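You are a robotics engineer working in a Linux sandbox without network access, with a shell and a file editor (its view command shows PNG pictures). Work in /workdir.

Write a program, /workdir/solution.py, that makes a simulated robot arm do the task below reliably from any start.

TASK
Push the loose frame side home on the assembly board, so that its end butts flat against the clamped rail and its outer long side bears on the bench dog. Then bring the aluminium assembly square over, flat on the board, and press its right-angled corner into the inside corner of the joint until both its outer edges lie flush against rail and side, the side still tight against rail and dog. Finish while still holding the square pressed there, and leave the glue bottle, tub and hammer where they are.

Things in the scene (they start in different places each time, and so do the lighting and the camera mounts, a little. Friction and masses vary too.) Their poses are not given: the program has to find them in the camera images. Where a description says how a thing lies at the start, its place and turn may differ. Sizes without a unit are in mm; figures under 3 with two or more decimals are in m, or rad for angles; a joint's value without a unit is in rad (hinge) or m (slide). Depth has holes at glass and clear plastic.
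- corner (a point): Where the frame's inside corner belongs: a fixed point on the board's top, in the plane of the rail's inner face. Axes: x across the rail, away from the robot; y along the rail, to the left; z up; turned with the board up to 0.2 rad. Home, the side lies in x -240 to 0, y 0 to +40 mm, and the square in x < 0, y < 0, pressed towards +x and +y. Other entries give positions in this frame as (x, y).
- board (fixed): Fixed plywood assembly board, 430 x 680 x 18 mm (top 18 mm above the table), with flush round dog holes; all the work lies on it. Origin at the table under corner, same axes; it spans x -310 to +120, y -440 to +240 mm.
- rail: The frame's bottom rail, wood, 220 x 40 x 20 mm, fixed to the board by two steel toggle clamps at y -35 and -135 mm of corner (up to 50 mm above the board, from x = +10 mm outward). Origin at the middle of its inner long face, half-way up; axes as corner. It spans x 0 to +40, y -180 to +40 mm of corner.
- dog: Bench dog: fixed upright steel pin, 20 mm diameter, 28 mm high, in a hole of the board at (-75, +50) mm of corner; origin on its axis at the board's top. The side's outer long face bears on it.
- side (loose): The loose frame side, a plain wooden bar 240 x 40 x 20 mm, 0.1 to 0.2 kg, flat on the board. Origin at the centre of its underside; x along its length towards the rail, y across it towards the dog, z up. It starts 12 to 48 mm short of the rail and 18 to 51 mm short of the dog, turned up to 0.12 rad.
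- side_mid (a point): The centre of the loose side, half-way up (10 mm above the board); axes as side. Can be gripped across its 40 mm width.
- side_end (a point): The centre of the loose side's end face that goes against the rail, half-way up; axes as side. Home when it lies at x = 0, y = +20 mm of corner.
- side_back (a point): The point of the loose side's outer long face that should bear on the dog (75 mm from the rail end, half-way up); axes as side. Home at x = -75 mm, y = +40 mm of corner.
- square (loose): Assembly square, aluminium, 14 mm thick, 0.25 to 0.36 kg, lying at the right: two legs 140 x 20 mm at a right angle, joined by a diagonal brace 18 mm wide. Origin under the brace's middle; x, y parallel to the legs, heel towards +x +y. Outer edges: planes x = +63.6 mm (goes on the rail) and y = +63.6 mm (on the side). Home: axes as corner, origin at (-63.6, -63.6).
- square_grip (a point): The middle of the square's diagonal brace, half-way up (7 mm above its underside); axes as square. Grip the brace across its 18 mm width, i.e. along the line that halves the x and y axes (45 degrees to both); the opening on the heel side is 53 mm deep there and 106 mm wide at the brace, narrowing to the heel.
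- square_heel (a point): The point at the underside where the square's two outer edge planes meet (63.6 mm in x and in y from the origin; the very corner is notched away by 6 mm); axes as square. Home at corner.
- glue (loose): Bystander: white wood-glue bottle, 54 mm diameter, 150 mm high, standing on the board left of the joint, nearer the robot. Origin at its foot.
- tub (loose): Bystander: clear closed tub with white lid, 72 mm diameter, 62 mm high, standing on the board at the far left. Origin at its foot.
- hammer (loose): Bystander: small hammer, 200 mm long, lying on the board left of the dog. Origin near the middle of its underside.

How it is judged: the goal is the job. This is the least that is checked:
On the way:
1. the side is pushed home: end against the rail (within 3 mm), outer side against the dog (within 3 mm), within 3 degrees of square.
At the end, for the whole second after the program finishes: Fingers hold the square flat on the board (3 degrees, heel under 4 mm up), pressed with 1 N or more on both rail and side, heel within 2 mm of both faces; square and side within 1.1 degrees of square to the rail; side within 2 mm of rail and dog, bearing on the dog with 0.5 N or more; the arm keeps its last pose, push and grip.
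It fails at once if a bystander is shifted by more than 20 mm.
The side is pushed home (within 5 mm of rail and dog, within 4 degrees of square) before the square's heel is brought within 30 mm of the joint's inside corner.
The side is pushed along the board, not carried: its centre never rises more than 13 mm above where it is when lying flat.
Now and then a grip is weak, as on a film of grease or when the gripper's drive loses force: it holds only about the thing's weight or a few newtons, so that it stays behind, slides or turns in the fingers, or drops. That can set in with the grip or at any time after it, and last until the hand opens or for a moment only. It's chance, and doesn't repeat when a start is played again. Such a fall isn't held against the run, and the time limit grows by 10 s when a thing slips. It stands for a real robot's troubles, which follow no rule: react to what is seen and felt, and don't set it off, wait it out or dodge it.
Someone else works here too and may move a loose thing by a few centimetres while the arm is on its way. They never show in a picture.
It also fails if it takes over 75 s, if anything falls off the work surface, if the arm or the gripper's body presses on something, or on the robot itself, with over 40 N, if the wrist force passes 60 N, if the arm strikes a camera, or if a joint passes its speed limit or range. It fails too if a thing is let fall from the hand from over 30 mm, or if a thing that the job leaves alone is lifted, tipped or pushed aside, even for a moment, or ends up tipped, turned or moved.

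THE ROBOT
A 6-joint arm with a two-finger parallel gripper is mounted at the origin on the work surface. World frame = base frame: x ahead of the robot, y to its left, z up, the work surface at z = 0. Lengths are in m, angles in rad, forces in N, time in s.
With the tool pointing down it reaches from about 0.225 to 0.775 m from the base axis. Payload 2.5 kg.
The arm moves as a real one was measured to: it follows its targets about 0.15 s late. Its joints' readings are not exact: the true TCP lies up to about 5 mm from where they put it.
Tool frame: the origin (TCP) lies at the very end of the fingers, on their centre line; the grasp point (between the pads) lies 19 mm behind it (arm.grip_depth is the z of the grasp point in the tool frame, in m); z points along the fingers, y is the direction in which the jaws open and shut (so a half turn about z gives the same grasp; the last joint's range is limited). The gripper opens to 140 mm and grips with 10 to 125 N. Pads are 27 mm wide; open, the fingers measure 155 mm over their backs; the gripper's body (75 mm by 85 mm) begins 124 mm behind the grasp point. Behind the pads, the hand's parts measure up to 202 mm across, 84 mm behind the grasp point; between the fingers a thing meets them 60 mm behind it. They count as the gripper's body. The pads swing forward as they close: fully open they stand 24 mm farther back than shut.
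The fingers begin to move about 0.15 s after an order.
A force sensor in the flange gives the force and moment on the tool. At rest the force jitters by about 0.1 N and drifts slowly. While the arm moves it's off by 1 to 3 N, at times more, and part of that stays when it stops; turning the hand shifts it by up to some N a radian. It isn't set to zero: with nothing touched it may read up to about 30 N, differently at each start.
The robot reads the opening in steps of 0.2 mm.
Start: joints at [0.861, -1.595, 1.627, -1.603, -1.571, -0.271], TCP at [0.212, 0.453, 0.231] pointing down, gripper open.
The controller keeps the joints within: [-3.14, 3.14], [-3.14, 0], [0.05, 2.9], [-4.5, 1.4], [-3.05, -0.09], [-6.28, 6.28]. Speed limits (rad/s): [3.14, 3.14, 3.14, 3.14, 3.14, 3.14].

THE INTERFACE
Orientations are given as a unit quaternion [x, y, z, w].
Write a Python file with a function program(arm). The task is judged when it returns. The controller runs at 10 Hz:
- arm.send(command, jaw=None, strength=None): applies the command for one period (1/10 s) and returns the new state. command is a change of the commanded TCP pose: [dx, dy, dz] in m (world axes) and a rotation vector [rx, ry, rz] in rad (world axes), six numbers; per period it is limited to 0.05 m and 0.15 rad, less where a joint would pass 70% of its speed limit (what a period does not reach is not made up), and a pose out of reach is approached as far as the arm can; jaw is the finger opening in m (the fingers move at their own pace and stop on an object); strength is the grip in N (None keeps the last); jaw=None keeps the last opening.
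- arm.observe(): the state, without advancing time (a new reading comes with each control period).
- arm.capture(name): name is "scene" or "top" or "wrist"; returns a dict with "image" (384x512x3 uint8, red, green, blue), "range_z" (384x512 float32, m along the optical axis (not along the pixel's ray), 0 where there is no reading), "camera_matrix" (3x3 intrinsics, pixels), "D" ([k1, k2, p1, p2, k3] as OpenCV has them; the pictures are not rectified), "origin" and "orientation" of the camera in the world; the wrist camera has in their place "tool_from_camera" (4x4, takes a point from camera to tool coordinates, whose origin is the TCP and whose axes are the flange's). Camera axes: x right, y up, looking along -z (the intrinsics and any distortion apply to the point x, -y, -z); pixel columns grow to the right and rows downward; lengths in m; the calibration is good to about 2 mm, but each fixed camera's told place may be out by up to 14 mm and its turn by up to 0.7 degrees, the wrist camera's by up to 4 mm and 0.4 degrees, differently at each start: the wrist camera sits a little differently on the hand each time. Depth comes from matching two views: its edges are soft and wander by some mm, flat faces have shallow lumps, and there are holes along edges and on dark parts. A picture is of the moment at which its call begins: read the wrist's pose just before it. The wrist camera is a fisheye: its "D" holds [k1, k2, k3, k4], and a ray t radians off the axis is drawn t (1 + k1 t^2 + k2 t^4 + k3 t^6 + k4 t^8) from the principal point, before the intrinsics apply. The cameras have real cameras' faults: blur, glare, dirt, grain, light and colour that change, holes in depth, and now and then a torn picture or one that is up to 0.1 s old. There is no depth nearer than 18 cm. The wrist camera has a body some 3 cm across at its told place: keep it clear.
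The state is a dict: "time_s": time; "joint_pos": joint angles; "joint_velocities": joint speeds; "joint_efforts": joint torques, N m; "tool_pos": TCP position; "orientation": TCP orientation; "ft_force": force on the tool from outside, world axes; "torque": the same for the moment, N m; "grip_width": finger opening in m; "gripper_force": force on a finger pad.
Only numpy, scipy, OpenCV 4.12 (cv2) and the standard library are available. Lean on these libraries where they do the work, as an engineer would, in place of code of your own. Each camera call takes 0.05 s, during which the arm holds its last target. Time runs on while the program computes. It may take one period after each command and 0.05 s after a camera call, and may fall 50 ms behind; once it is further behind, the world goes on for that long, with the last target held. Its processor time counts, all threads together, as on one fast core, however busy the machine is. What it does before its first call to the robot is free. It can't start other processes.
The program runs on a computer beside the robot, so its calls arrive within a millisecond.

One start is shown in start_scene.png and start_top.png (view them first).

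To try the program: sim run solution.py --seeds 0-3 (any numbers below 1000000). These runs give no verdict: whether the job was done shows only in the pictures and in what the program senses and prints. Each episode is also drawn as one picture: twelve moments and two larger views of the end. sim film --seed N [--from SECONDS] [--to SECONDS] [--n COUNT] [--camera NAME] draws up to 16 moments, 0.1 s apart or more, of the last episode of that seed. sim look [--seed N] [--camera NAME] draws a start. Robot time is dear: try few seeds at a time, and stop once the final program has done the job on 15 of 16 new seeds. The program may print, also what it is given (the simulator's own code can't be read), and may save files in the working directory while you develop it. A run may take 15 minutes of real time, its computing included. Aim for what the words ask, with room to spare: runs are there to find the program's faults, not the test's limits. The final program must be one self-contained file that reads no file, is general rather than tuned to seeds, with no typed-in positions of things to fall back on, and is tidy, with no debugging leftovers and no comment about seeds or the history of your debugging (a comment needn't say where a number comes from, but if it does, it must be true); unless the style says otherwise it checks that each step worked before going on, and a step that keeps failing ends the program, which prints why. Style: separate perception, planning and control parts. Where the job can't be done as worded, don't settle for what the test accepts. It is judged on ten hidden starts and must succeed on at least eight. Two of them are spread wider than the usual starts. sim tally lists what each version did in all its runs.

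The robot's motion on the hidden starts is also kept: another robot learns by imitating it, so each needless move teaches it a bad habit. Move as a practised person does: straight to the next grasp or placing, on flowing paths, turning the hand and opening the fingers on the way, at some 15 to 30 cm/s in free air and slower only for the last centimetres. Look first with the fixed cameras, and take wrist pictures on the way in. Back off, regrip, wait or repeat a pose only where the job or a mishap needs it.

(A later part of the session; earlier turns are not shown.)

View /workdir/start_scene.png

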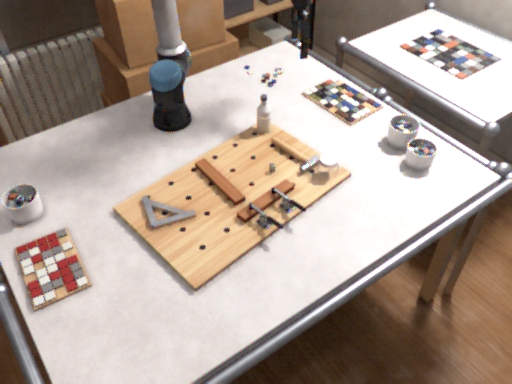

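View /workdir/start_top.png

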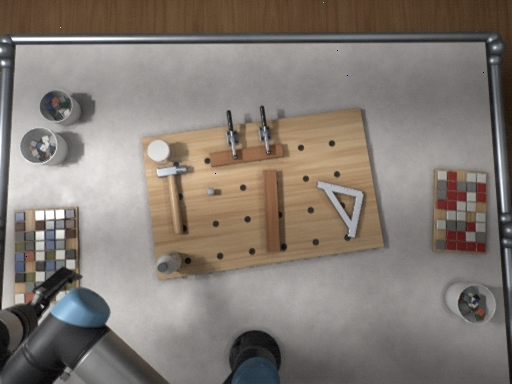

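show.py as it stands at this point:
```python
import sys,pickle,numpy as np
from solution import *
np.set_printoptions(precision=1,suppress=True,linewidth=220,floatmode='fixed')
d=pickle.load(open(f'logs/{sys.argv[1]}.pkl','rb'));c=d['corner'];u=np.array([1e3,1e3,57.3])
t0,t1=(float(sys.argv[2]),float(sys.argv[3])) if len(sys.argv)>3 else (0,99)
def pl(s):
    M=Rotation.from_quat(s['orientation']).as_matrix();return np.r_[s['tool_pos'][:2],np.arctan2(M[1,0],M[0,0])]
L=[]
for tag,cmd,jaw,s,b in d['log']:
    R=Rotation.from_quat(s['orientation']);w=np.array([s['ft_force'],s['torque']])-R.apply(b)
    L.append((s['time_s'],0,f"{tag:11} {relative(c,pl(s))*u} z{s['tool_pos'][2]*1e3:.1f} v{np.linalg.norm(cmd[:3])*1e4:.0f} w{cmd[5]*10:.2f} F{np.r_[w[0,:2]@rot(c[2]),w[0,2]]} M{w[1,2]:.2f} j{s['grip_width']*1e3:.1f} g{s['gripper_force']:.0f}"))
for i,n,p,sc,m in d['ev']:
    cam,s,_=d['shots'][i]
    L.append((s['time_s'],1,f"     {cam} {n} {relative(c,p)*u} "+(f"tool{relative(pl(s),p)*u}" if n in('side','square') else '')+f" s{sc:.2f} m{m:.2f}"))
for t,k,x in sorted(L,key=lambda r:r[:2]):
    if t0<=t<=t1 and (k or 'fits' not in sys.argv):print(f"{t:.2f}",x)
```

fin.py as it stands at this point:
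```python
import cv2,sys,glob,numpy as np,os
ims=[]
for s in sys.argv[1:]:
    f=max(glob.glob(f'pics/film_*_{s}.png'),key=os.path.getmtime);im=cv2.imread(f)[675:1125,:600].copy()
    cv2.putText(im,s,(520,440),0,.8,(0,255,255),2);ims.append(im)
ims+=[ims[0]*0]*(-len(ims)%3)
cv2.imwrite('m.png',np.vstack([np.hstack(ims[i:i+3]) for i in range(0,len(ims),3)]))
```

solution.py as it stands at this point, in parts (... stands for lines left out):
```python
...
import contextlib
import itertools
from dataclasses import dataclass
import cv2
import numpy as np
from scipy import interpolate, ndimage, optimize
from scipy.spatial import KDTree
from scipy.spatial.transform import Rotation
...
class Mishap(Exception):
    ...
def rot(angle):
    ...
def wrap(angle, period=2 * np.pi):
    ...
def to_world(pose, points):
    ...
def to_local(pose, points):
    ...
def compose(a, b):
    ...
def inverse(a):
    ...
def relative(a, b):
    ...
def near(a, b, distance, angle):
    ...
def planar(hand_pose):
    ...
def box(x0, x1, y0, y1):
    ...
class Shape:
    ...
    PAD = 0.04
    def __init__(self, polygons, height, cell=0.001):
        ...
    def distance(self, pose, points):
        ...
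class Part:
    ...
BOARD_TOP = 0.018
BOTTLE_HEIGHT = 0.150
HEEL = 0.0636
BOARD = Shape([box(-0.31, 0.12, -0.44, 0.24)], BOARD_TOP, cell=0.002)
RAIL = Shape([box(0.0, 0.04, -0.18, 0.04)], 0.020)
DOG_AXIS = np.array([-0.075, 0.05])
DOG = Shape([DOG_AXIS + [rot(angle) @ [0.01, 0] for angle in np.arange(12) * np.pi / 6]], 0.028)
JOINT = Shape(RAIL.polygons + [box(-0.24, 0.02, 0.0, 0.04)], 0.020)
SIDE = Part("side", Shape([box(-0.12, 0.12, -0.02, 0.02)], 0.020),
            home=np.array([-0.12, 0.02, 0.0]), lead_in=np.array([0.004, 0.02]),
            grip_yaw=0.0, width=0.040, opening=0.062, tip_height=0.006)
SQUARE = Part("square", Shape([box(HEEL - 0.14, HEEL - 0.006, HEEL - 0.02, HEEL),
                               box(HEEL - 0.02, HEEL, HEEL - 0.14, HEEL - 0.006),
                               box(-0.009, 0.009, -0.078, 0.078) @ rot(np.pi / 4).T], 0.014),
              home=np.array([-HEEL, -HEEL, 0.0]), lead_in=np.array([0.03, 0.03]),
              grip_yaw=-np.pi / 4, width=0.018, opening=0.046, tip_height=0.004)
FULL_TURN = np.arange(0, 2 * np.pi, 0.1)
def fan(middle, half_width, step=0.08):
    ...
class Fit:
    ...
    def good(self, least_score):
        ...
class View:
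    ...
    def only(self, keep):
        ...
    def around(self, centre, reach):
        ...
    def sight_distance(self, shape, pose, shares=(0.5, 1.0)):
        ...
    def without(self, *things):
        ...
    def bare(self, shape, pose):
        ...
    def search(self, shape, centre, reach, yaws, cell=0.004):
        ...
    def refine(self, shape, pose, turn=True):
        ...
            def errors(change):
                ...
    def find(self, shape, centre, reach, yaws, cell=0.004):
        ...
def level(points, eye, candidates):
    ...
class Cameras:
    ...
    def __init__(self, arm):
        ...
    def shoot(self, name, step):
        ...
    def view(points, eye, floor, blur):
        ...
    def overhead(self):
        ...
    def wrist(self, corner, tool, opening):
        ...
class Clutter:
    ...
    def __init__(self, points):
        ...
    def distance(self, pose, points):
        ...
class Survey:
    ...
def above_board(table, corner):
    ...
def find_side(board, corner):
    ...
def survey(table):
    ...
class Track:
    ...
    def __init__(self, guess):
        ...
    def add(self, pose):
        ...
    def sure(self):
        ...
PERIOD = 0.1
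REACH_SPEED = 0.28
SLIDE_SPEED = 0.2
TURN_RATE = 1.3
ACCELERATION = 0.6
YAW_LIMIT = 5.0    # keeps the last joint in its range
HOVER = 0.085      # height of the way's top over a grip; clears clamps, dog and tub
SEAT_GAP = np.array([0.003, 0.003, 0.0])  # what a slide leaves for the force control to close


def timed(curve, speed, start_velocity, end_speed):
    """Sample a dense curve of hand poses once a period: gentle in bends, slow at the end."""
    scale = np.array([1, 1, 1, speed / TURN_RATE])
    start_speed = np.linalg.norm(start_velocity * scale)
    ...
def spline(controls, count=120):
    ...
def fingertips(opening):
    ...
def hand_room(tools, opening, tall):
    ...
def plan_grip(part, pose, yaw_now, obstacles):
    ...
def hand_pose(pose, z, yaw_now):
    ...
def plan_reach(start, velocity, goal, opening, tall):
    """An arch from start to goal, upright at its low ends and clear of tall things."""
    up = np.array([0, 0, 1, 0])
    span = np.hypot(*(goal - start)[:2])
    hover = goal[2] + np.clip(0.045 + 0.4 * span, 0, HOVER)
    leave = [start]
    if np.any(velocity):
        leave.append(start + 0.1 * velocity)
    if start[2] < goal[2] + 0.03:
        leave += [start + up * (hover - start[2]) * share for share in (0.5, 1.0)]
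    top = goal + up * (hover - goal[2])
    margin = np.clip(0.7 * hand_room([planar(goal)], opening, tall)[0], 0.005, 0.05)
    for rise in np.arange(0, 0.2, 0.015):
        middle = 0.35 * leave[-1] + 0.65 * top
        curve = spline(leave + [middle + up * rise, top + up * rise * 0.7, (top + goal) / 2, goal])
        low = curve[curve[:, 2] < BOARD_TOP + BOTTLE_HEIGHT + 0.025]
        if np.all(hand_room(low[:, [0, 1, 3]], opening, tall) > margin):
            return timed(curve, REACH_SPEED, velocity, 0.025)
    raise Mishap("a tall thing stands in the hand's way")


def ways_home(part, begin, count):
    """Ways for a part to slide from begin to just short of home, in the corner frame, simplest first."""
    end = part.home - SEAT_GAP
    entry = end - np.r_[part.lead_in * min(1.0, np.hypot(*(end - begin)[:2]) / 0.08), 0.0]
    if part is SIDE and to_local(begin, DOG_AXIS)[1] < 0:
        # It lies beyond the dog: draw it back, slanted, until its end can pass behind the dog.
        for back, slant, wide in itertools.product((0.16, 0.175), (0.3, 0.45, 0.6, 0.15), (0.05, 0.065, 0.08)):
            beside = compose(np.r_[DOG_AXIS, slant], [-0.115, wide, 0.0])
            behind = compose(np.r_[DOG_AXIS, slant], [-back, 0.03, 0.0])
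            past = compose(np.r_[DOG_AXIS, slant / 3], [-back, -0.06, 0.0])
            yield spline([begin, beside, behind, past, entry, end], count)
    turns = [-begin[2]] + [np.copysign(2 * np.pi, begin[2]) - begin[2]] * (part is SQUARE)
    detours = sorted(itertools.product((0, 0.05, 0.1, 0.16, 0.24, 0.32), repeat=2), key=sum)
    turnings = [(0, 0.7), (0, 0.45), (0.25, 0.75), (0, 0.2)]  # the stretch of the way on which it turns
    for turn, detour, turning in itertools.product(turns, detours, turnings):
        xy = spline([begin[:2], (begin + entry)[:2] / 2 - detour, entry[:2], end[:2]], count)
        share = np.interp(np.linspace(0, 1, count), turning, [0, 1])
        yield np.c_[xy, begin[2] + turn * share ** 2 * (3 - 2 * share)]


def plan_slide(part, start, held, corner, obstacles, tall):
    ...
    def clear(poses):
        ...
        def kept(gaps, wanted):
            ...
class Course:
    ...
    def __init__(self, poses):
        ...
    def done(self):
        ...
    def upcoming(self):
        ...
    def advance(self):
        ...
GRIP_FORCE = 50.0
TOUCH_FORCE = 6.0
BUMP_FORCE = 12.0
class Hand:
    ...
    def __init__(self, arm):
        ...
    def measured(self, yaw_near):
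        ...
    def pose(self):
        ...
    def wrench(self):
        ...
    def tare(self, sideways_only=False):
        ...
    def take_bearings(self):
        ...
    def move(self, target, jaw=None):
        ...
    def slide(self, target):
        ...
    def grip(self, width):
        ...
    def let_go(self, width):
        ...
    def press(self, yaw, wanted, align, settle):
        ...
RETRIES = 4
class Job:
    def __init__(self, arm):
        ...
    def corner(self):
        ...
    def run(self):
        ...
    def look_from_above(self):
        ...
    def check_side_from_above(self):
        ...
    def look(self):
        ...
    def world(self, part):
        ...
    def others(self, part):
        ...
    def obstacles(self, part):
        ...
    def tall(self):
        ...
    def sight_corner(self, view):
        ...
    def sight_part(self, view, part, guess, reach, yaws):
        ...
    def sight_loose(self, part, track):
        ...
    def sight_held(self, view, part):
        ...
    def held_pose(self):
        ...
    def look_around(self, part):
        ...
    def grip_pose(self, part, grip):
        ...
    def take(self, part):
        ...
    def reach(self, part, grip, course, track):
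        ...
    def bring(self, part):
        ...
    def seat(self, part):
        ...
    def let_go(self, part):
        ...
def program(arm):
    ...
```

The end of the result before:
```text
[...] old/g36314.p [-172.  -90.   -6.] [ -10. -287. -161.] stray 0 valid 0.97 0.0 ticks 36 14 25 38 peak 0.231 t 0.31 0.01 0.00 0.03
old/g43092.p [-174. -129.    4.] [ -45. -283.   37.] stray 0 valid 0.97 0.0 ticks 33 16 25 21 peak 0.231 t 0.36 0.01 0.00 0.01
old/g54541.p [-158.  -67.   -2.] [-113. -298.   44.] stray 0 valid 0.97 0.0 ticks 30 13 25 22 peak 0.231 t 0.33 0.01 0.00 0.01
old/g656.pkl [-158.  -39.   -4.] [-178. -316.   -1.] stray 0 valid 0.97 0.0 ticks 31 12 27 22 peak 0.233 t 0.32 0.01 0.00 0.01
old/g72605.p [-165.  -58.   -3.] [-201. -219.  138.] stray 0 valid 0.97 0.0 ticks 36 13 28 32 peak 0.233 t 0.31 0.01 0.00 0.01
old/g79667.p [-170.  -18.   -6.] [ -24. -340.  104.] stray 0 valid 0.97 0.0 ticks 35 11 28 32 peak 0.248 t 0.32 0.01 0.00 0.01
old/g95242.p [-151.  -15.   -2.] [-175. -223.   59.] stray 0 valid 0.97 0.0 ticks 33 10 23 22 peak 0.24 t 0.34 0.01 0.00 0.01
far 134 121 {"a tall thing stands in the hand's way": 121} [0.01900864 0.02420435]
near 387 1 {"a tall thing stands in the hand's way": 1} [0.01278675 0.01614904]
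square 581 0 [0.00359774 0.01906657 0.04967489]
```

```bash
cd /workdir; python3 - <<'E'
s=open('solution.py').read()
i=s.index("    margin = np.clip(0.7");j=s.index("def ways_home")
s=s[:i]+'''    middle = 0.35 * leave[-1] + 0.65 * top
    arches = [[middle + up * rise, top + up * rise * 0.7] for rise in np.arange(0, 0.12, 0.015)]
    # Right beside a tall thing, the hand stays high until it can go straight down.
    arches.append([point + up * (OVER_TALL + extra - point[2])
                   for point, extra in [(middle, 0.04), (top, 0.04), (top, 0.0), (top, -0.04)]])
    margin = np.clip(0.7 * hand_room([planar(goal)], opening, tall)[0], 0.005, 0.05)
    for arch in arches:
        curve = spline(leave + arch + [(top + goal) / 2, goal])
        low = curve[curve[:, 2] < OVER_TALL]
        if np.all(hand_room(map(planar, low), opening, tall) > margin):
            return timed(curve, REACH_SPEED, velocity, 0.025)
    raise Mishap("a tall thing stands in the hand's way")


'''+s[j:]
s=s.replace("SEAT_GAP = np","OVER_TALL = BOARD_TOP + BOTTLE_HEIGHT + 0.025\nSEAT_GAP = np",1)
open('solution.py','w').write(s)
E
OMP_NUM_THREADS=1 python3 t4.py; OMP_NUM_THREADS=1 python3 t2.py | awk 'NR<28'; OMP_NUM_THREADS=1 python3 t2.py | grep -o 'peak [0-9.]*' | sort | uniq -c
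cat solution.py devtail.py > dev.py; sim run dev.py --seeds 110; sim film --seed 110 --from 1.6 --to 9 --n 16 --camera scene
```

```text
far 134 57 {'there is no clear way to slide the side home': 32, "a tall thing stands in the hand's way": 25} [0.01634574 0.02538233]
near 387 0 {} [0.01275229 0.01509812]
square 581 0 [0.00301051 0.01667261 0.04395838]
data/g2979.p [-147.  -34.    3.] [-114. -337.  107.] stray 0 valid 0.97 0.0 ticks 31 11 28 30 peak 0.233 t 0.30 0.01 0.00 0.01
data/g3118.p [-154.  102.    3.] [-123. -231. -155.] stray 0 valid 0.97 0.0 ticks 33 22 23 34 peak 0.232 t 0.29 0.01 0.00 0.01

    [-377.  435.   64.] 231
    [-356.  404.   58.] 231
    [-318.  346.   48.] 232
    [-278.  287.   37.] 232
    [-239.  228.   26.] 232
    [-199.  169.   15.] 231
    [-163.  115.    6.] 221
    [-154.  102.    3.] 181
    [-154.  102.    3.] 103
    [-154.  102.    3.] 52
    [-154.  102.    3.] 31
    [-156.  100.    4.] 24
    [-171.   87.    8.] 24
    [-198.   65.   14.] 24
    [-223.   36.   16.] 24
    [-228.    4.   11.] 24
    [-202.  -11.    6.] 24
    [-165.   -8.    3.] 24
    [-142.   -1.    1.] 24
    [-130.    6.    0.] 24
    [-125.   12.    0.] 24
    [-123.   16.    0.] 24
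data/g51593. [-165.  -42.    2.] [ -28. -309.   13.] stray 0 valid 0.97 0.0 ticks 28 12 26 22 peak 0.231 t 0.30 0.01 0.00 0.01
data/g8109.p [-149. -111.    0.] [-148. -275. -160.] stray 0 valid 0.97 0.0 ticks 31 15 24 35 peak 0.231 t 0.28 0.00 0.00 0.01
     21 peak 0.231
      3 peak 0.232
      7 peak 0.233
      4 peak 0.24
seed 110: ran (20.34 s, 0.29 s of it while the program computed)
  peaks (forces smoothed over 0.04 s; joint_speed as a share of its limit): {'wrist_N': 18.87, 'joint_speed': 0.37}
  printed:
    Done: the square is held with 13 N towards the rail, 8 N towards the side.
    key 3118 T 18.9 push [13.2  7.7] Fz 2.7 Mz 0.12 start [[-154.0, 102.0, 3.0], [-123.0, -231.0, -155.0]]
        side wrist-top [-4.  6.]    square wrist-top [-3.  6.]   yaw top->wrist 0.57 tool-rail yaw 0.05 final [-63.8 -63.9  -0.1] floor 22.6 z 25.6
seed 110 drawn, picture: /workdir/pics/film_54_110.png
1 run
picture: /workdir/pics/part_0_110.png
```

View /workdir/pics/part_0_110.png

```bash
cd /workdir; python3 show.py 3118 1.8 7.2; sim tally | tail -1
```

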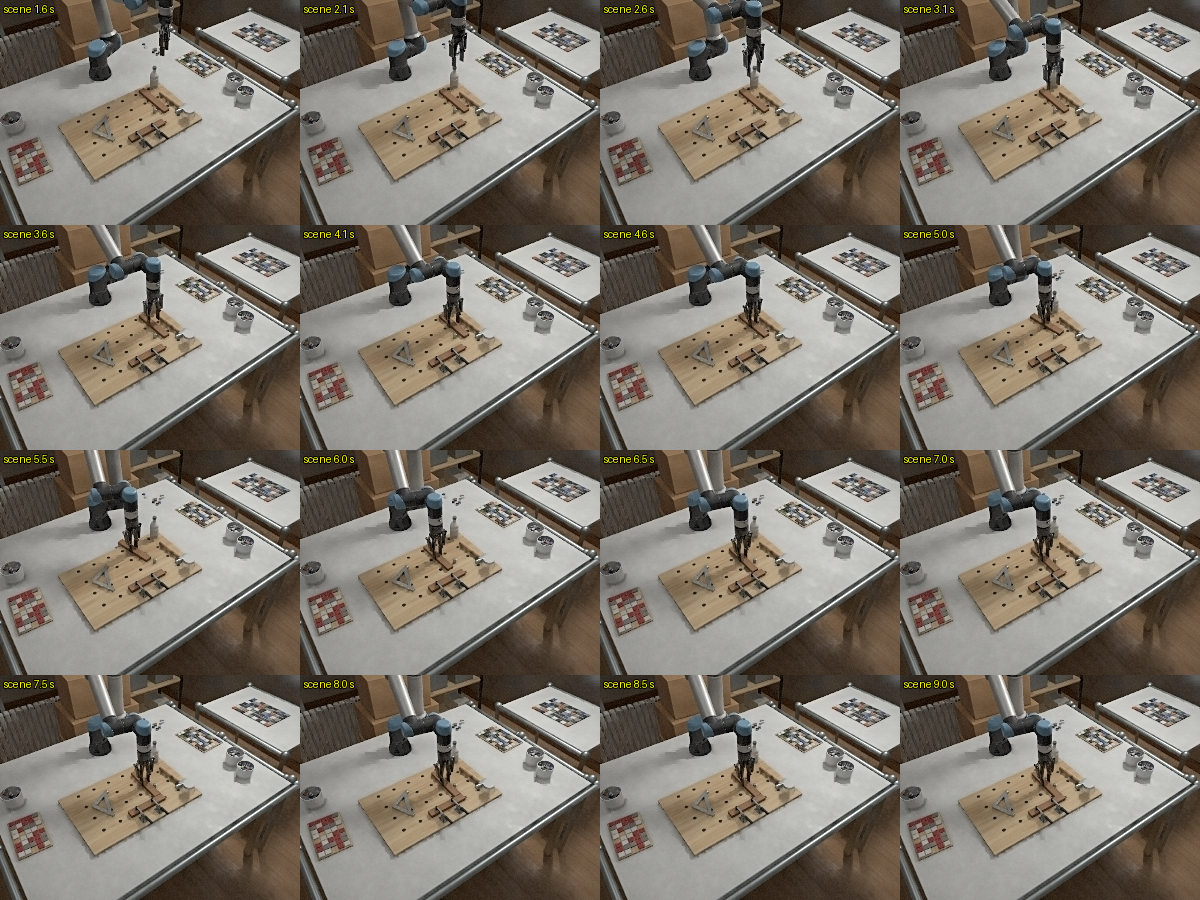

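```text
1.84 reach/take  [-240.1  227.6   23.8] z232.0 v237 w-0.63 F[ 0.2 -2.5  0.1] M-0.03 j62.0 g0
1.94 reach/take  [-227.1  207.8   20.1] z231.6 v237 w-0.63 F[-1.3 -0.3 -1.0] M-0.02 j62.0 g0
2.04 reach/take  [-214.2  188.0   16.5] z230.9 v237 w-0.63 F[ 0.5 -1.2 -0.9] M-0.04 j62.0 g0
2.14 reach/take  [-201.2  168.2   12.9] z229.6 v231 w-0.61 F[ 0.7 -1.8  0.0] M-0.03 j62.0 g0
2.14      wrist rail [-1.5  6.5  0.1]  s0.62 m0.13
2.14      wrist side [-157.1  106.8    3.0] tool[ 29.3 -69.7  -9.9] s0.68 m0.09
2.29 reach/take  [-185.5  143.9    8.6] z226.4 v212 w-0.45 F[-1.1 -1.3  0.1] M-0.02 j62.0 g0
2.29      wrist rail [-1.8  6.7  0.1]  s0.66 m0.11
2.29      wrist side [-157.7  106.9    2.7] tool[ 21.9 -40.7  -5.8] s0.71 m0.10
2.44 reach/take  [-173.0  126.4    5.7] z222.0 v152 w-0.31 F[-0.3 -1.0  0.4] M-0.04 j62.0 g0
2.54 reach/take  [-166.3  117.4    4.2] z216.1 v129 w-0.11 F[ 0.4 -1.7  0.7] M-0.03 j62.0 g0
2.54      wrist rail [-2.0  6.4  0.2]  s0.71 m0.10
2.54      wrist side [-158.3  107.2    3.0] tool[  7.2 -10.8  -1.2] s0.78 m0.11
2.69 reach/take  [-160.6  109.8    3.0] z203.4 v181 w0.01 F[ 0.2 -1.3  1.2] M-0.01 j62.0 g0
2.79 reach/take  [-158.9  108.2    2.9] z189.8 v239 w0.01 F[ 1.0 -0.6  0.1] M0.00 j62.0 g0
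2.79      wrist rail [-1.8  6.0  0.1]  s0.72 m0.11
2.79      wrist side [-157.7  107.5    2.7] tool[ 1.2 -0.8 -0.1] s0.79 m0.10
2.94 reach/take  [-158.2  107.5    2.9] z163.8 v272 w-0.01 F[0.4 0.4 0.3] M0.01 j62.0 g0
3.04 reach/take  [-157.5  107.3    2.8] z142.8 v268 w-0.01 F[ 0.6 -0.5 -1.0] M0.00 j62.0 g0
3.04      wrist rail [-1.3  6.6  0.1]  s0.71 m0.09
3.04      wrist side [-157.5  107.3    2.9] tool[ 0.0 -0.0  0.1] s0.79 m0.08
3.19 reach/take  [-157.8  107.2    2.8] z111.4 v220 w0.01 F[-1.5  0.6 -1.1] M-0.00 j62.0 g0
3.29 reach/take  [-157.5  107.2    2.8] z93.2 v166 w0.01 F[-0.3 -0.2 -0.4] M0.00 j62.0 g0
3.29      wrist rail [-1.0  6.0 -0.1]  s0.56 m0.09
3.29      wrist side [-157.2  107.1    2.7] tool[ 0.3 -0.2 -0.1] s0.74 m0.08
3.44 reach/take  [-157.8  107.2    2.9] z71.2 v124 w-0.01 F[-0.4 -0.4 -0.1] M-0.01 j62.0 g0
3.54 reach/take  [-157.6  107.3    2.8] z60.3 v93 w-0.01 F[-1.0  0.5  0.7] M-0.00 j62.0 g0
3.54      wrist rail [-0.6  5.8 -0.1]  s0.41 m0.10
3.54      wrist side [-157.1  107.1    2.9] tool[ 0.5 -0.2  0.0] s0.70 m0.09
3.69 reach/take  [-157.7  107.2    2.8] z47.8 v69 w0.00 F[-0.1  0.3  0.3] M0.00 j62.0 g0
3.79 reach/take  [-157.5  107.2    2.8] z41.7 v52 w0.00 F[-0.2 -0.1  0.0] M0.01 j62.0 g0
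3.89 reach/take  [-157.4  107.2    2.8] z36.2 v39 w0.00 F[ 0.2 -0.4 -0.1] M0.00 j62.0 g0
3.99 reach/take  [-157.3  107.1    2.8] z31.8 v29 w0.00 F[0.9 0.5 0.4] M0.01 j62.0 g0
4.09 grip/take   [-157.3  107.1    2.8] z28.6 v0 w0.00 F[ 0.3  0.4 -0.4] M0.00 j62.0 g0
4.19 grip/take   [-157.3  107.1    2.8] z27.2 v0 w0.00 F[ 0.4  0.2 -0.3] M0.00 j52.1 g0
4.29 grip/take   [-156.8  107.1    2.9] z27.4 v0 w0.00 F[-2.6  0.0 10.6] M0.00 j37.2 g51
4.39 grip/take   [-156.8  107.1    2.9] z27.3 v0 w0.00 F[-3.7 -0.1 12.3] M-0.00 j37.2 g51
4.49 bring       [-156.9  107.0    2.9] z27.4 v24 w0.10 F[1.6 2.0 6.1] M-0.12 j37.2 g50
4.59 bring       [-158.4  105.8    3.4] z27.4 v71 w0.30 F[2.9 1.2 2.6] M-0.02 j37.2 g50
4.69 bring       [-162.8  102.2    4.7] z27.4 v121 w0.48 F[ 1.6  1.3 -0.6] M0.01 j37.2 g50
4.79 bring       [-170.5   95.6    7.0] z27.4 v166 w0.59 F[-0.3 -0.8 -1.8] M0.02 j37.2 g50
4.79      wrist side [-170.2   97.6    6.9] tool[ 0.5  1.9 -0.1] s0.50 m0.07
4.94 bring       [-184.1   83.8   10.6] z27.4 v186 w0.50 F[ 0.8  0.0 -1.5] M0.04 j37.2 g50
5.04 bring       [-194.7   73.8   12.9] z27.4 v193 w0.31 F[-0.5 -0.2 -2.1] M0.03 j37.2 g50
5.14 bring       [-207.1   61.0   14.8] z27.4 v196 w-0.03 F[-0.4  0.4 -1.7] M0.03 j37.2 g50
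5.24 bring       [-218.8   46.3   15.3] z27.3 v184 w-0.36 F[ 0.1  0.8 -0.9] M0.03 j37.2 g50
5.24      wrist side [-218.5   48.4   15.1] tool[ 0.8  1.9 -0.2] s0.50 m0.08
5.39 bring       [-228.5   26.3   13.9] z27.1 v145 w-0.45 F[-1.4  1.2 -0.0] M0.01 j37.2 g50
5.49 bring       [-228.4   14.6   12.0] z27.2 v135 w-0.46 F[-1.3  0.1  2.3] M0.00 j37.2 g50
5.59 bring       [-222.3    4.2    9.6] z27.2 v174 w-0.44 F[-0.9 -1.5 -0.6] M-0.03 j37.2 g50
5.69 bring       [-209.6   -2.6    7.2] z27.3 v187 w-0.33 F[ 0.0 -1.8 -1.7] M-0.05 j37.2 g50
5.69      wrist side [-209.2   -0.7    7.0] tool[ 0.6  1.9 -0.2] s0.50 m0.07
5.84 bring       [-188.6   -5.7    4.6] z27.2 v180 w-0.25 F[-2.4 -2.1  3.6] M-0.03 j37.2 g50
5.94 bring       [-174.4   -4.6    3.3] z27.3 v139 w-0.16 F[-0.8 -0.8  1.5] M-0.02 j37.2 g50
5.94      wrist side [-173.7   -2.6    3.1] tool[ 0.8  2.0 -0.2] s0.50 m0.07
5.94      wrist rail [-1.3  6.7 -0.4]  s0.20 m0.13
6.09 bring       [-156.9   -1.1    2.0] z27.3 v104 w-0.11 F[-2.2 -0.6  6.5] M0.00 j37.2 g50
6.19 bring       [-148.3    1.8    1.4] z27.3 v78 w-0.07 F[ 0.1 -0.7  4.8] M0.00 j37.2 g50
6.19      wrist side [-147.8    3.7    1.2] tool[ 0.5  1.9 -0.1] s0.50 m0.07
6.19      wrist rail [-2.2  6.5  0.0]  s0.41 m0.10
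6.34 bring       [-138.9    6.2    0.8] z27.4 v56 w-0.04 F[ 0.3 -1.2  4.5] M-0.00 j37.2 g50
6.44 bring       [-134.8    9.0    0.6] z27.4 v42 w-0.02 F[0.8 0.1 2.4] M-0.01 j37.2 g50
6.44      wrist side [-134.2   11.0    0.4] tool[ 0.6  2.0 -0.2] s0.49 m0.07
6.44      wrist rail [-2.0  6.2 -0.0]  s0.53 m0.07
6.59 bring       [-130.6   12.8    0.4] z27.5 v32 w-0.01 F[ 1.1 -0.9  2.4] M-0.02 j37.2 g50
6.69 bring       [-128.9   15.0    0.3] z27.5 v24 w-0.01 F[ 1.5 -1.0  1.5] M-0.00 j37.2 g50
6.69      wrist side [-128.4   17.0    0.1] tool[ 0.4  2.0 -0.2] s0.49 m0.08
6.69      wrist rail [-2.0  7.1  0.0]  s0.61 m0.06
6.84 bring       [-127.2   17.7    0.2] z27.5 v19 w-0.00 F[ 1.6 -0.7  1.5] M-0.01 j37.2 g50
6.94 bring       [-126.5   19.2    0.2] z27.5 v15 w0.00 F[ 1.6 -1.0  1.3] M-0.01 j37.2 g50
7.04 press/seat  [-126.1   20.6    0.2] z27.5 v4 w0.00 F[ 1.9 -0.3  0.9] M-0.02 j37.2 g50
7.14 press/seat  [-125.9   21.5    0.2] z27.5 v5 w0.00 F[ 1.9 -0.5  0.9] M-0.02 j37.2 g50
The program as it stands hasn't run.
```

```bash
cd /workdir; python3 -m pyflakes solution.py 2>&1 | head; awk 'length>115{print FILENAME":"NR": "length}' solution.py; sed -n '/^# -* planning/,/^class Course/p' solution.py | sed -n '1,12p;36,100p'; sim run solution.py --seeds 236-243 | grep -v drawn | grep -v printed; python3 fin.py 236 237 238 239 240 241 242 243
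```

View /workdir/m.png

```text
# ---------------------------------------------------------------- planning

PERIOD = 0.1
REACH_SPEED = 0.28
SLIDE_SPEED = 0.2
TURN_RATE = 1.3
ACCELERATION = 0.6
YAW_LIMIT = 5.0    # keeps the last joint in its range
HOVER = 0.085      # height of the way's top over a grip; clears clamps, dog and tub
OVER_TALL = BOARD_TOP + BOTTLE_HEIGHT + 0.025
SEAT_GAP = np.array([0.003, 0.003, 0.0])  # what a slide leaves for the force control to close



def fingertips(opening):
    """Points on the backs of the fingers, in the tool frame."""
    return np.array(list(itertools.product((-0.014, 0, 0.014), (-opening / 2 - 0.008, opening / 2 + 0.008))))


def hand_room(tools, opening, tall):
    """For each planar tool pose, the gap between the hand's linkage and tall things."""
    beyond = (np.abs(to_local(tool, tall)) - [0.025, 0.068 + 0.24 * opening] for tool in tools)
    return np.array([np.hypot(*each.clip(0).T).min(initial=1.0) for each in beyond])


def plan_grip(part, pose, yaw_now, obstacles):
    """The tool's planar pose in the part's frame."""
    if part is SQUARE:
        flips = [part.grip_yaw, part.grip_yaw + np.pi]
        return np.array([0.0, 0.0, min(flips, key=lambda yaw: abs(wrap(pose[2] + yaw - yaw_now)))])
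    # The side is taken with the camera facing the rail, at its middle if the fingers have room.
    for shift in (0.0, -0.03, -0.06, 0.08, -0.09):
        points = to_world(pose, fingertips(part.opening) + [shift, 0])
        if all(shape.distance(place, points).min() > 0.004 for shape, place in obstacles):
            return np.array([shift, 0.0, part.grip_yaw])
    raise Mishap("there is no room for the fingers beside the side")


def hand_pose(pose, z, yaw_now):
    """A planar pose as a hand pose, by the shortest turn the last joint allows."""
    yaw = yaw_now + wrap(pose[2] - yaw_now)
    return np.r_[pose[:2], z, yaw if abs(yaw) < YAW_LIMIT else wrap(yaw)]


def plan_reach(start, velocity, goal, opening, tall):
    """An arch from start to goal, upright at its low ends and clear of tall things."""
    up = np.array([0, 0, 1, 0])
    span = np.hypot(*(goal - start)[:2])
    hover = goal[2] + np.clip(0.045 + 0.4 * span, 0, HOVER)
    leave = [start]
    if np.any(velocity):
        leave.append(start + 0.1 * velocity)
    if start[2] < goal[2] + 0.03:
        leave += [start + up * (hover - start[2]) * share for share in (0.5, 1.0)]
    top = goal + up * (hover - goal[2])
    middle = 0.35 * leave[-1] + 0.65 * top
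    arches = [[middle + up * rise, top + up * rise * 0.7] for rise in np.arange(0, 0.12, 0.015)]
    # Right beside a tall thing, the hand stays high until it can go straight down.
    arches.append([point + up * (OVER_TALL + extra - point[2])
                   for point, extra in [(middle, 0.04), (top, 0.04), (top, 0.0), (top, -0.04)]])
    margin = np.clip(0.7 * hand_room([planar(goal)], opening, tall)[0], 0.005, 0.05)
    for arch in arches:
        curve = spline(leave + arch + [(top + goal) / 2, goal])
        low = curve[curve[:, 2] < OVER_TALL]
        if np.all(hand_room(map(planar, low), opening, tall) > margin):
            return timed(curve, REACH_SPEED, velocity, 0.025)
    raise Mishap("a tall thing stands in the hand's way")


def ways_home(part, begin, count):
    """Ways for a part to slide from begin to just short of home, in the corner frame, simplest first."""
    end = part.home - SEAT_GAP
    entry = end - np.r_[part.lead_in * min(1.0, np.hypot(*(end - begin)[:2]) / 0.08), 0.0]
    if part is SIDE and to_local(begin, DOG_AXIS)[1] < 0:
        # It lies beyond the dog: draw it back, slanted, until its end can pass behind the dog.
        for back, slant, wide in itertools.product((0.16, 0.175), (0.3, 0.45, 0.6, 0.15), (0.05, 0.065, 0.08)):
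            beside = compose(np.r_[DOG_AXIS, slant], [-0.115, wide, 0.0])
seed 236: ran (17.71 s, 0.31 s of it while the program computed)
  peaks (forces smoothed over 0.04 s; joint_speed as a share of its limit): {'wrist_N': 17.2, 'joint_speed': 0.31}
    Done: the square is held with 14 N towards the rail, 8 N towards the side.
seed 237: ran (18.05 s, 0.3 s of it while the program computed)
  peaks (forces smoothed over 0.04 s; joint_speed as a share of its limit): {'wrist_N': 17.7, 'joint_speed': 0.19}
    Done: the square is held with 13 N towards the rail, 8 N towards the side.
seed 238: ran (18.72 s, 0.32 s of it while the program computed)
  peaks (forces smoothed over 0.04 s; joint_speed as a share of its limit): {'wrist_N': 18.13, 'joint_speed': 0.42}
    Done: the square is held with 14 N towards the rail, 8 N towards the side.
seed 239: ran (17.87 s, 0.33 s of it while the program computed)
  peaks (forces smoothed over 0.04 s; joint_speed as a share of its limit): {'wrist_N': 17.36, 'joint_speed': 0.42}
    Done: the square is held with 13 N towards the rail, 8 N towards the side.
seed 240: ran (18.85 s, 0.3 s of it while the program computed)
  peaks (forces smoothed over 0.04 s; joint_speed as a share of its limit): {'wrist_N': 17.96, 'joint_speed': 0.41}
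    Done: the square is held with 13 N towards the rail, 8 N towards the side.
seed 241: ran (18.98 s, 0.28 s of it while the program computed)
  peaks (forces smoothed over 0.04 s; joint_speed as a share of its limit): {'wrist_N': 18.43, 'joint_speed': 0.36}
    Done: the square is held with 12 N towards the rail, 8 N towards the side.
seed 242: ran (20.1 s, 0.3 s of it while the program computed)
  peaks (forces smoothed over 0.04 s; joint_speed as a share of its limit): {'wrist_N': 20.32, 'joint_speed': 0.23}
    side: the grip gave way; trying again
    Done: the square is held with 12 N towards the rail, 8 N towards the side.
seed 243: ran (16.71 s, 0.31 s of it while the program computed)
  peaks (forces smoothed over 0.04 s; joint_speed as a share of its limit): {'wrist_N': 17.99, 'joint_speed': 0.19}
    Done: the square is held with 13 N towards the rail, 8 N towards the side.
8 run
```

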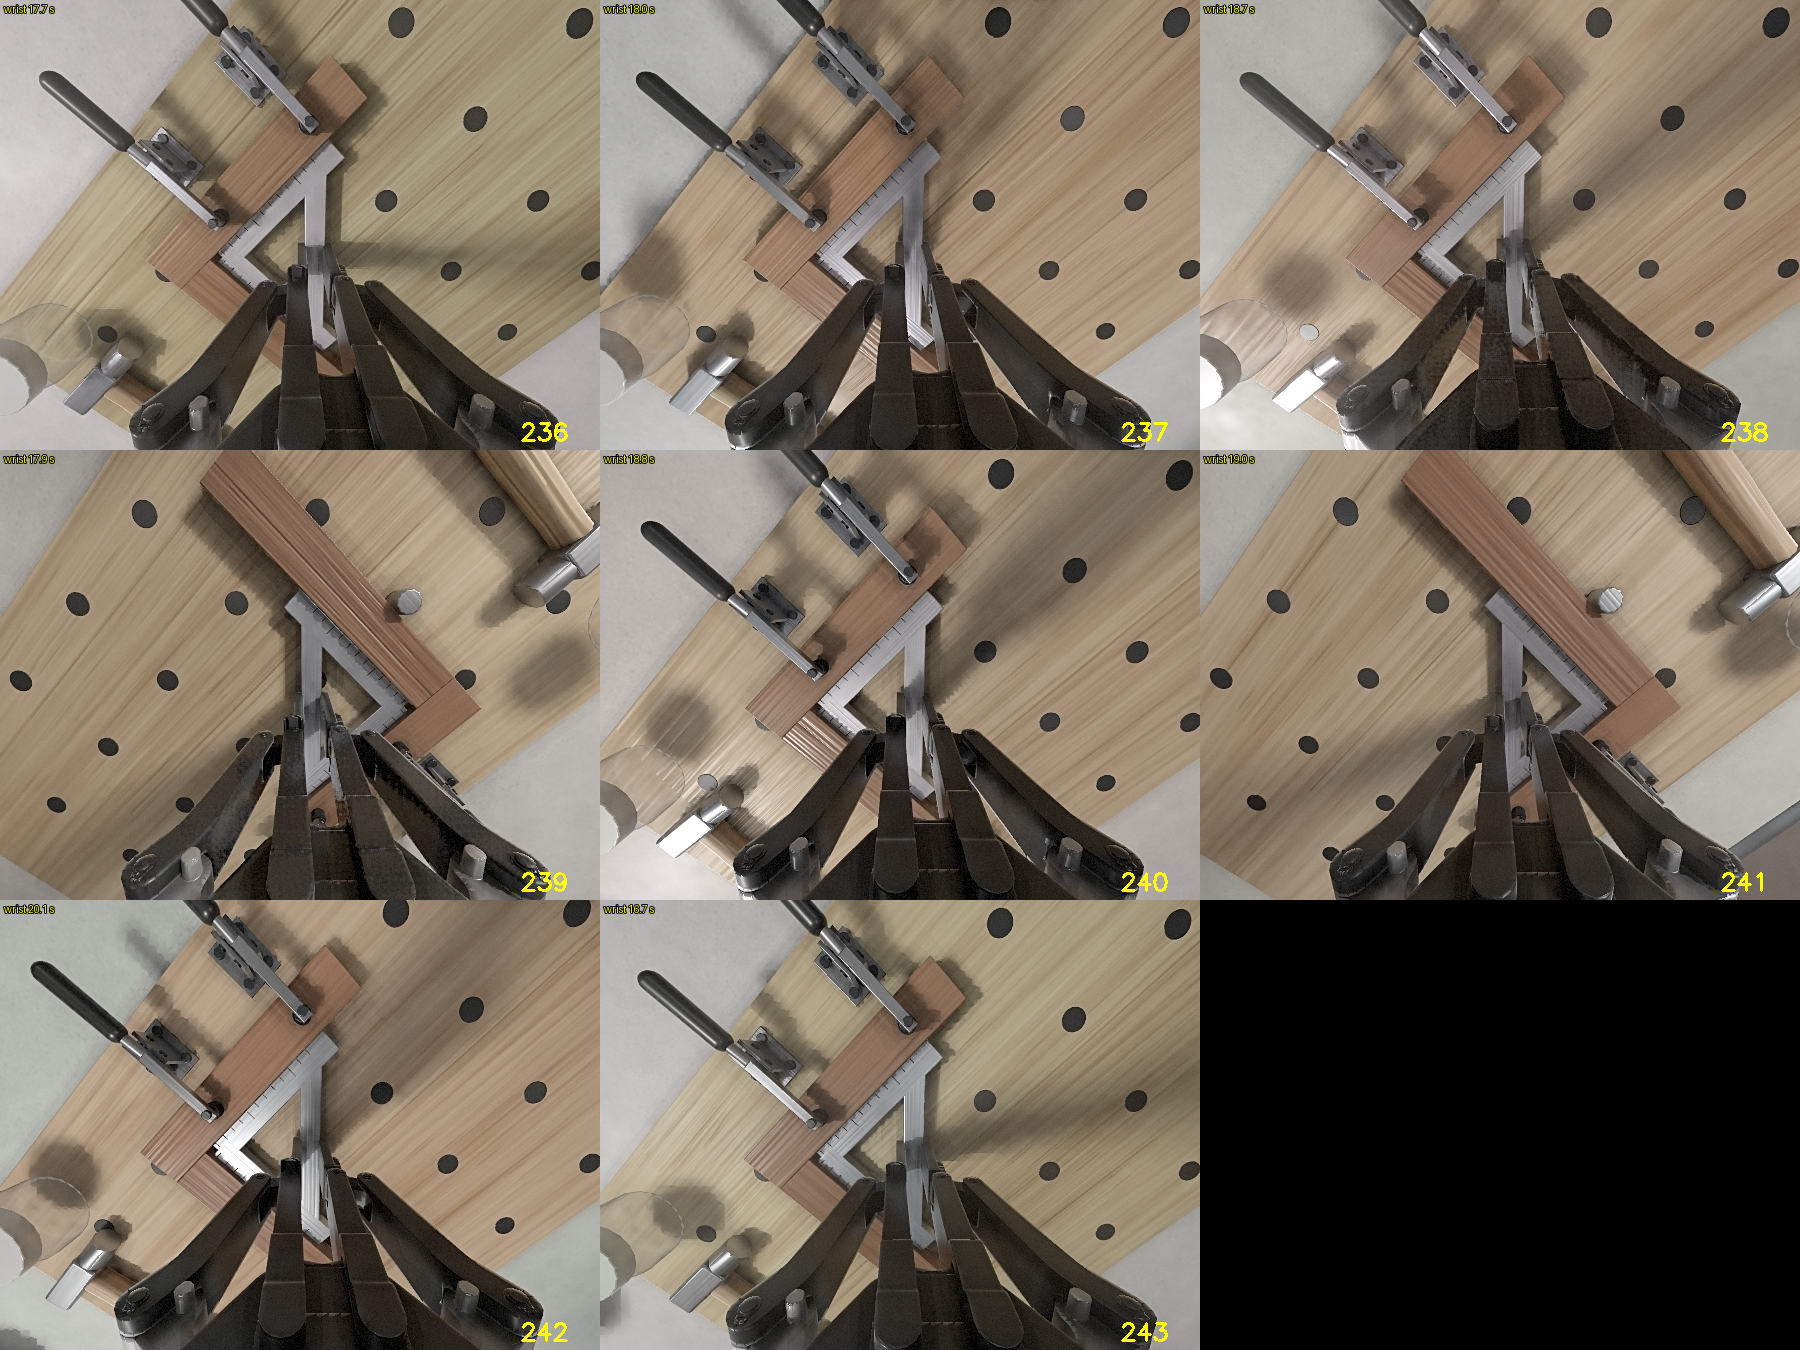

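```bash
cd /workdir; sim run solution.py --seeds 244-251 | grep -v drawn | grep -v printed; python3 fin.py 244 245 246 247 248 249 250 251; sim tally | tail -3
```

View /workdir/m.png

```text
seed 244: ran (17.65 s, 0.3 s of it while the program computed)
  peaks (forces smoothed over 0.04 s; joint_speed as a share of its limit): {'wrist_N': 18.23, 'joint_speed': 0.4}
    Done: the square is held with 14 N towards the rail, 8 N towards the side.
seed 245: ran (18.13 s, 0.33 s of it while the program computed)
  peaks (forces smoothed over 0.04 s; joint_speed as a share of its limit): {'wrist_N': 18.58, 'joint_speed': 0.22}
    Done: the square is held with 13 N towards the rail, 8 N towards the side.
seed 246: ran (18.37 s, 0.32 s of it while the program computed)
  peaks (forces smoothed over 0.04 s; joint_speed as a share of its limit): {'wrist_N': 17.05, 'joint_speed': 0.4}
    Done: the square is held with 13 N towards the rail, 8 N towards the side.
seed 247: ran (16.99 s, 0.29 s of it while the program computed)
  peaks (forces smoothed over 0.04 s; joint_speed as a share of its limit): {'wrist_N': 18.06, 'joint_speed': 0.2}
    Done: the square is held with 12 N towards the rail, 8 N towards the side.
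seed 248: ran (17.52 s, 0.28 s of it while the program computed)
  peaks (forces smoothed over 0.04 s; joint_speed as a share of its limit): {'wrist_N': 18.18, 'joint_speed': 0.37}
    Done: the square is held with 13 N towards the rail, 8 N towards the side.
seed 249: ran (17.65 s, 0.3 s of it while the program computed)
  peaks (forces smoothed over 0.04 s; joint_speed as a share of its limit): {'wrist_N': 18.07, 'joint_speed': 0.17}
    Done: the square is held with 13 N towards the rail, 8 N towards the side.
seed 250: ran (20.66 s, 0.31 s of it while the program computed)
  peaks (forces smoothed over 0.04 s; joint_speed as a share of its limit): {'wrist_N': 19.39, 'joint_speed': 0.41}
    Done: the square is held with 13 N towards the rail, 8 N towards the side.
seed 251: ran (18.79 s, 0.29 s of it while the program computed)
  peaks (forces smoothed over 0.04 s; joint_speed as a share of its limit): {'wrist_N': 17.94, 'joint_speed': 0.37}
    Done: the square is held with 13 N towards the rail, 8 N towards the side.
8 run
version 11, solution.py: 16 runs, on seeds 100-115; peak wrist force 19 N, highest fall 0 mm, largest shift of a thing to be left alone 0 mm
version 12, dev.py: 1 runs, on seeds 110; peak wrist force 19 N, highest fall 0 mm, largest shift of a thing to be left alone 0 mm
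version 13, solution.py as it stands: 16 runs, on seeds 236-251; peak wrist force 20 N, highest fall 0 mm, largest shift of a thing to be left alone 0 mm
```

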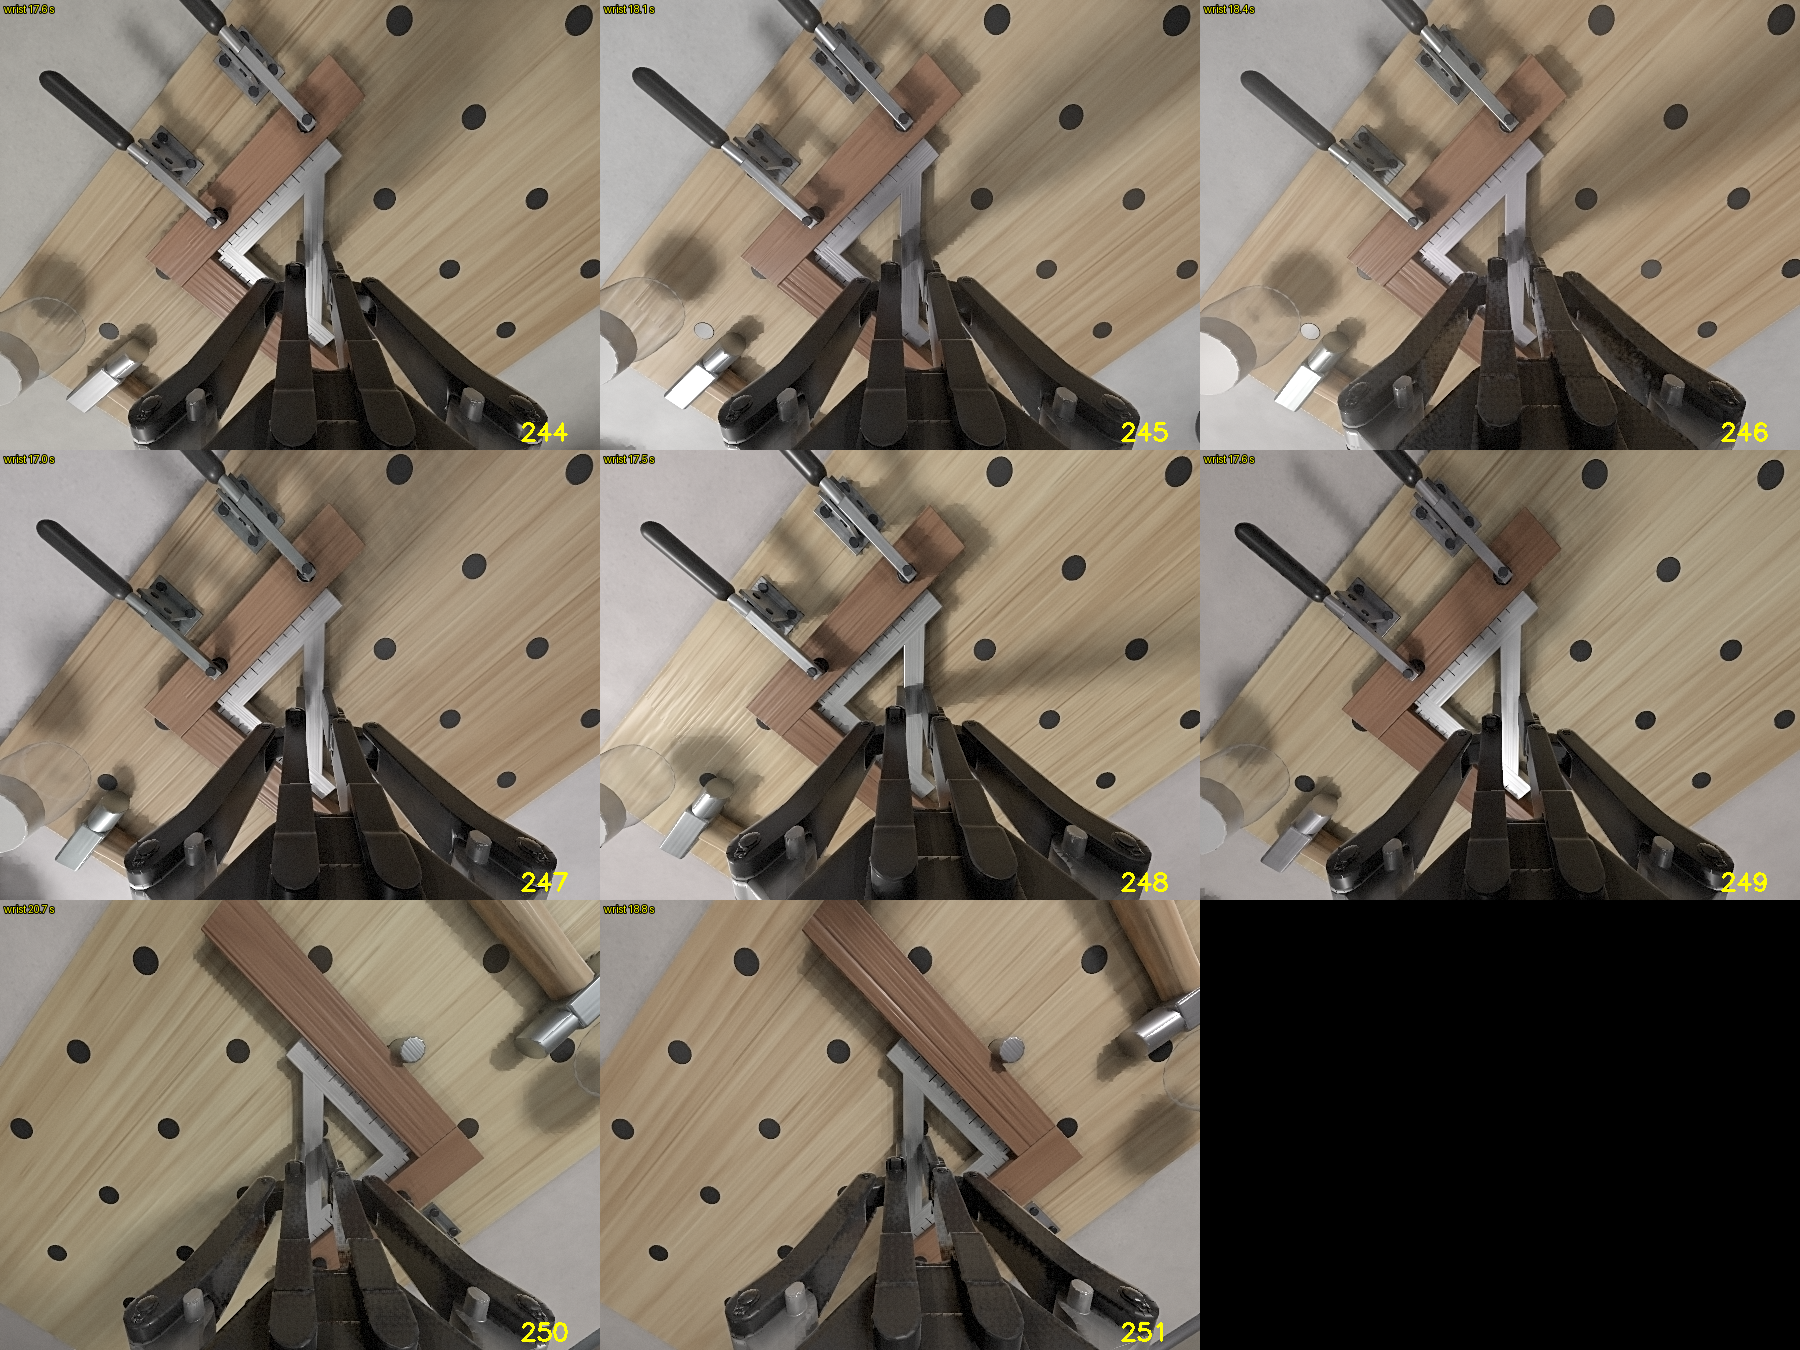

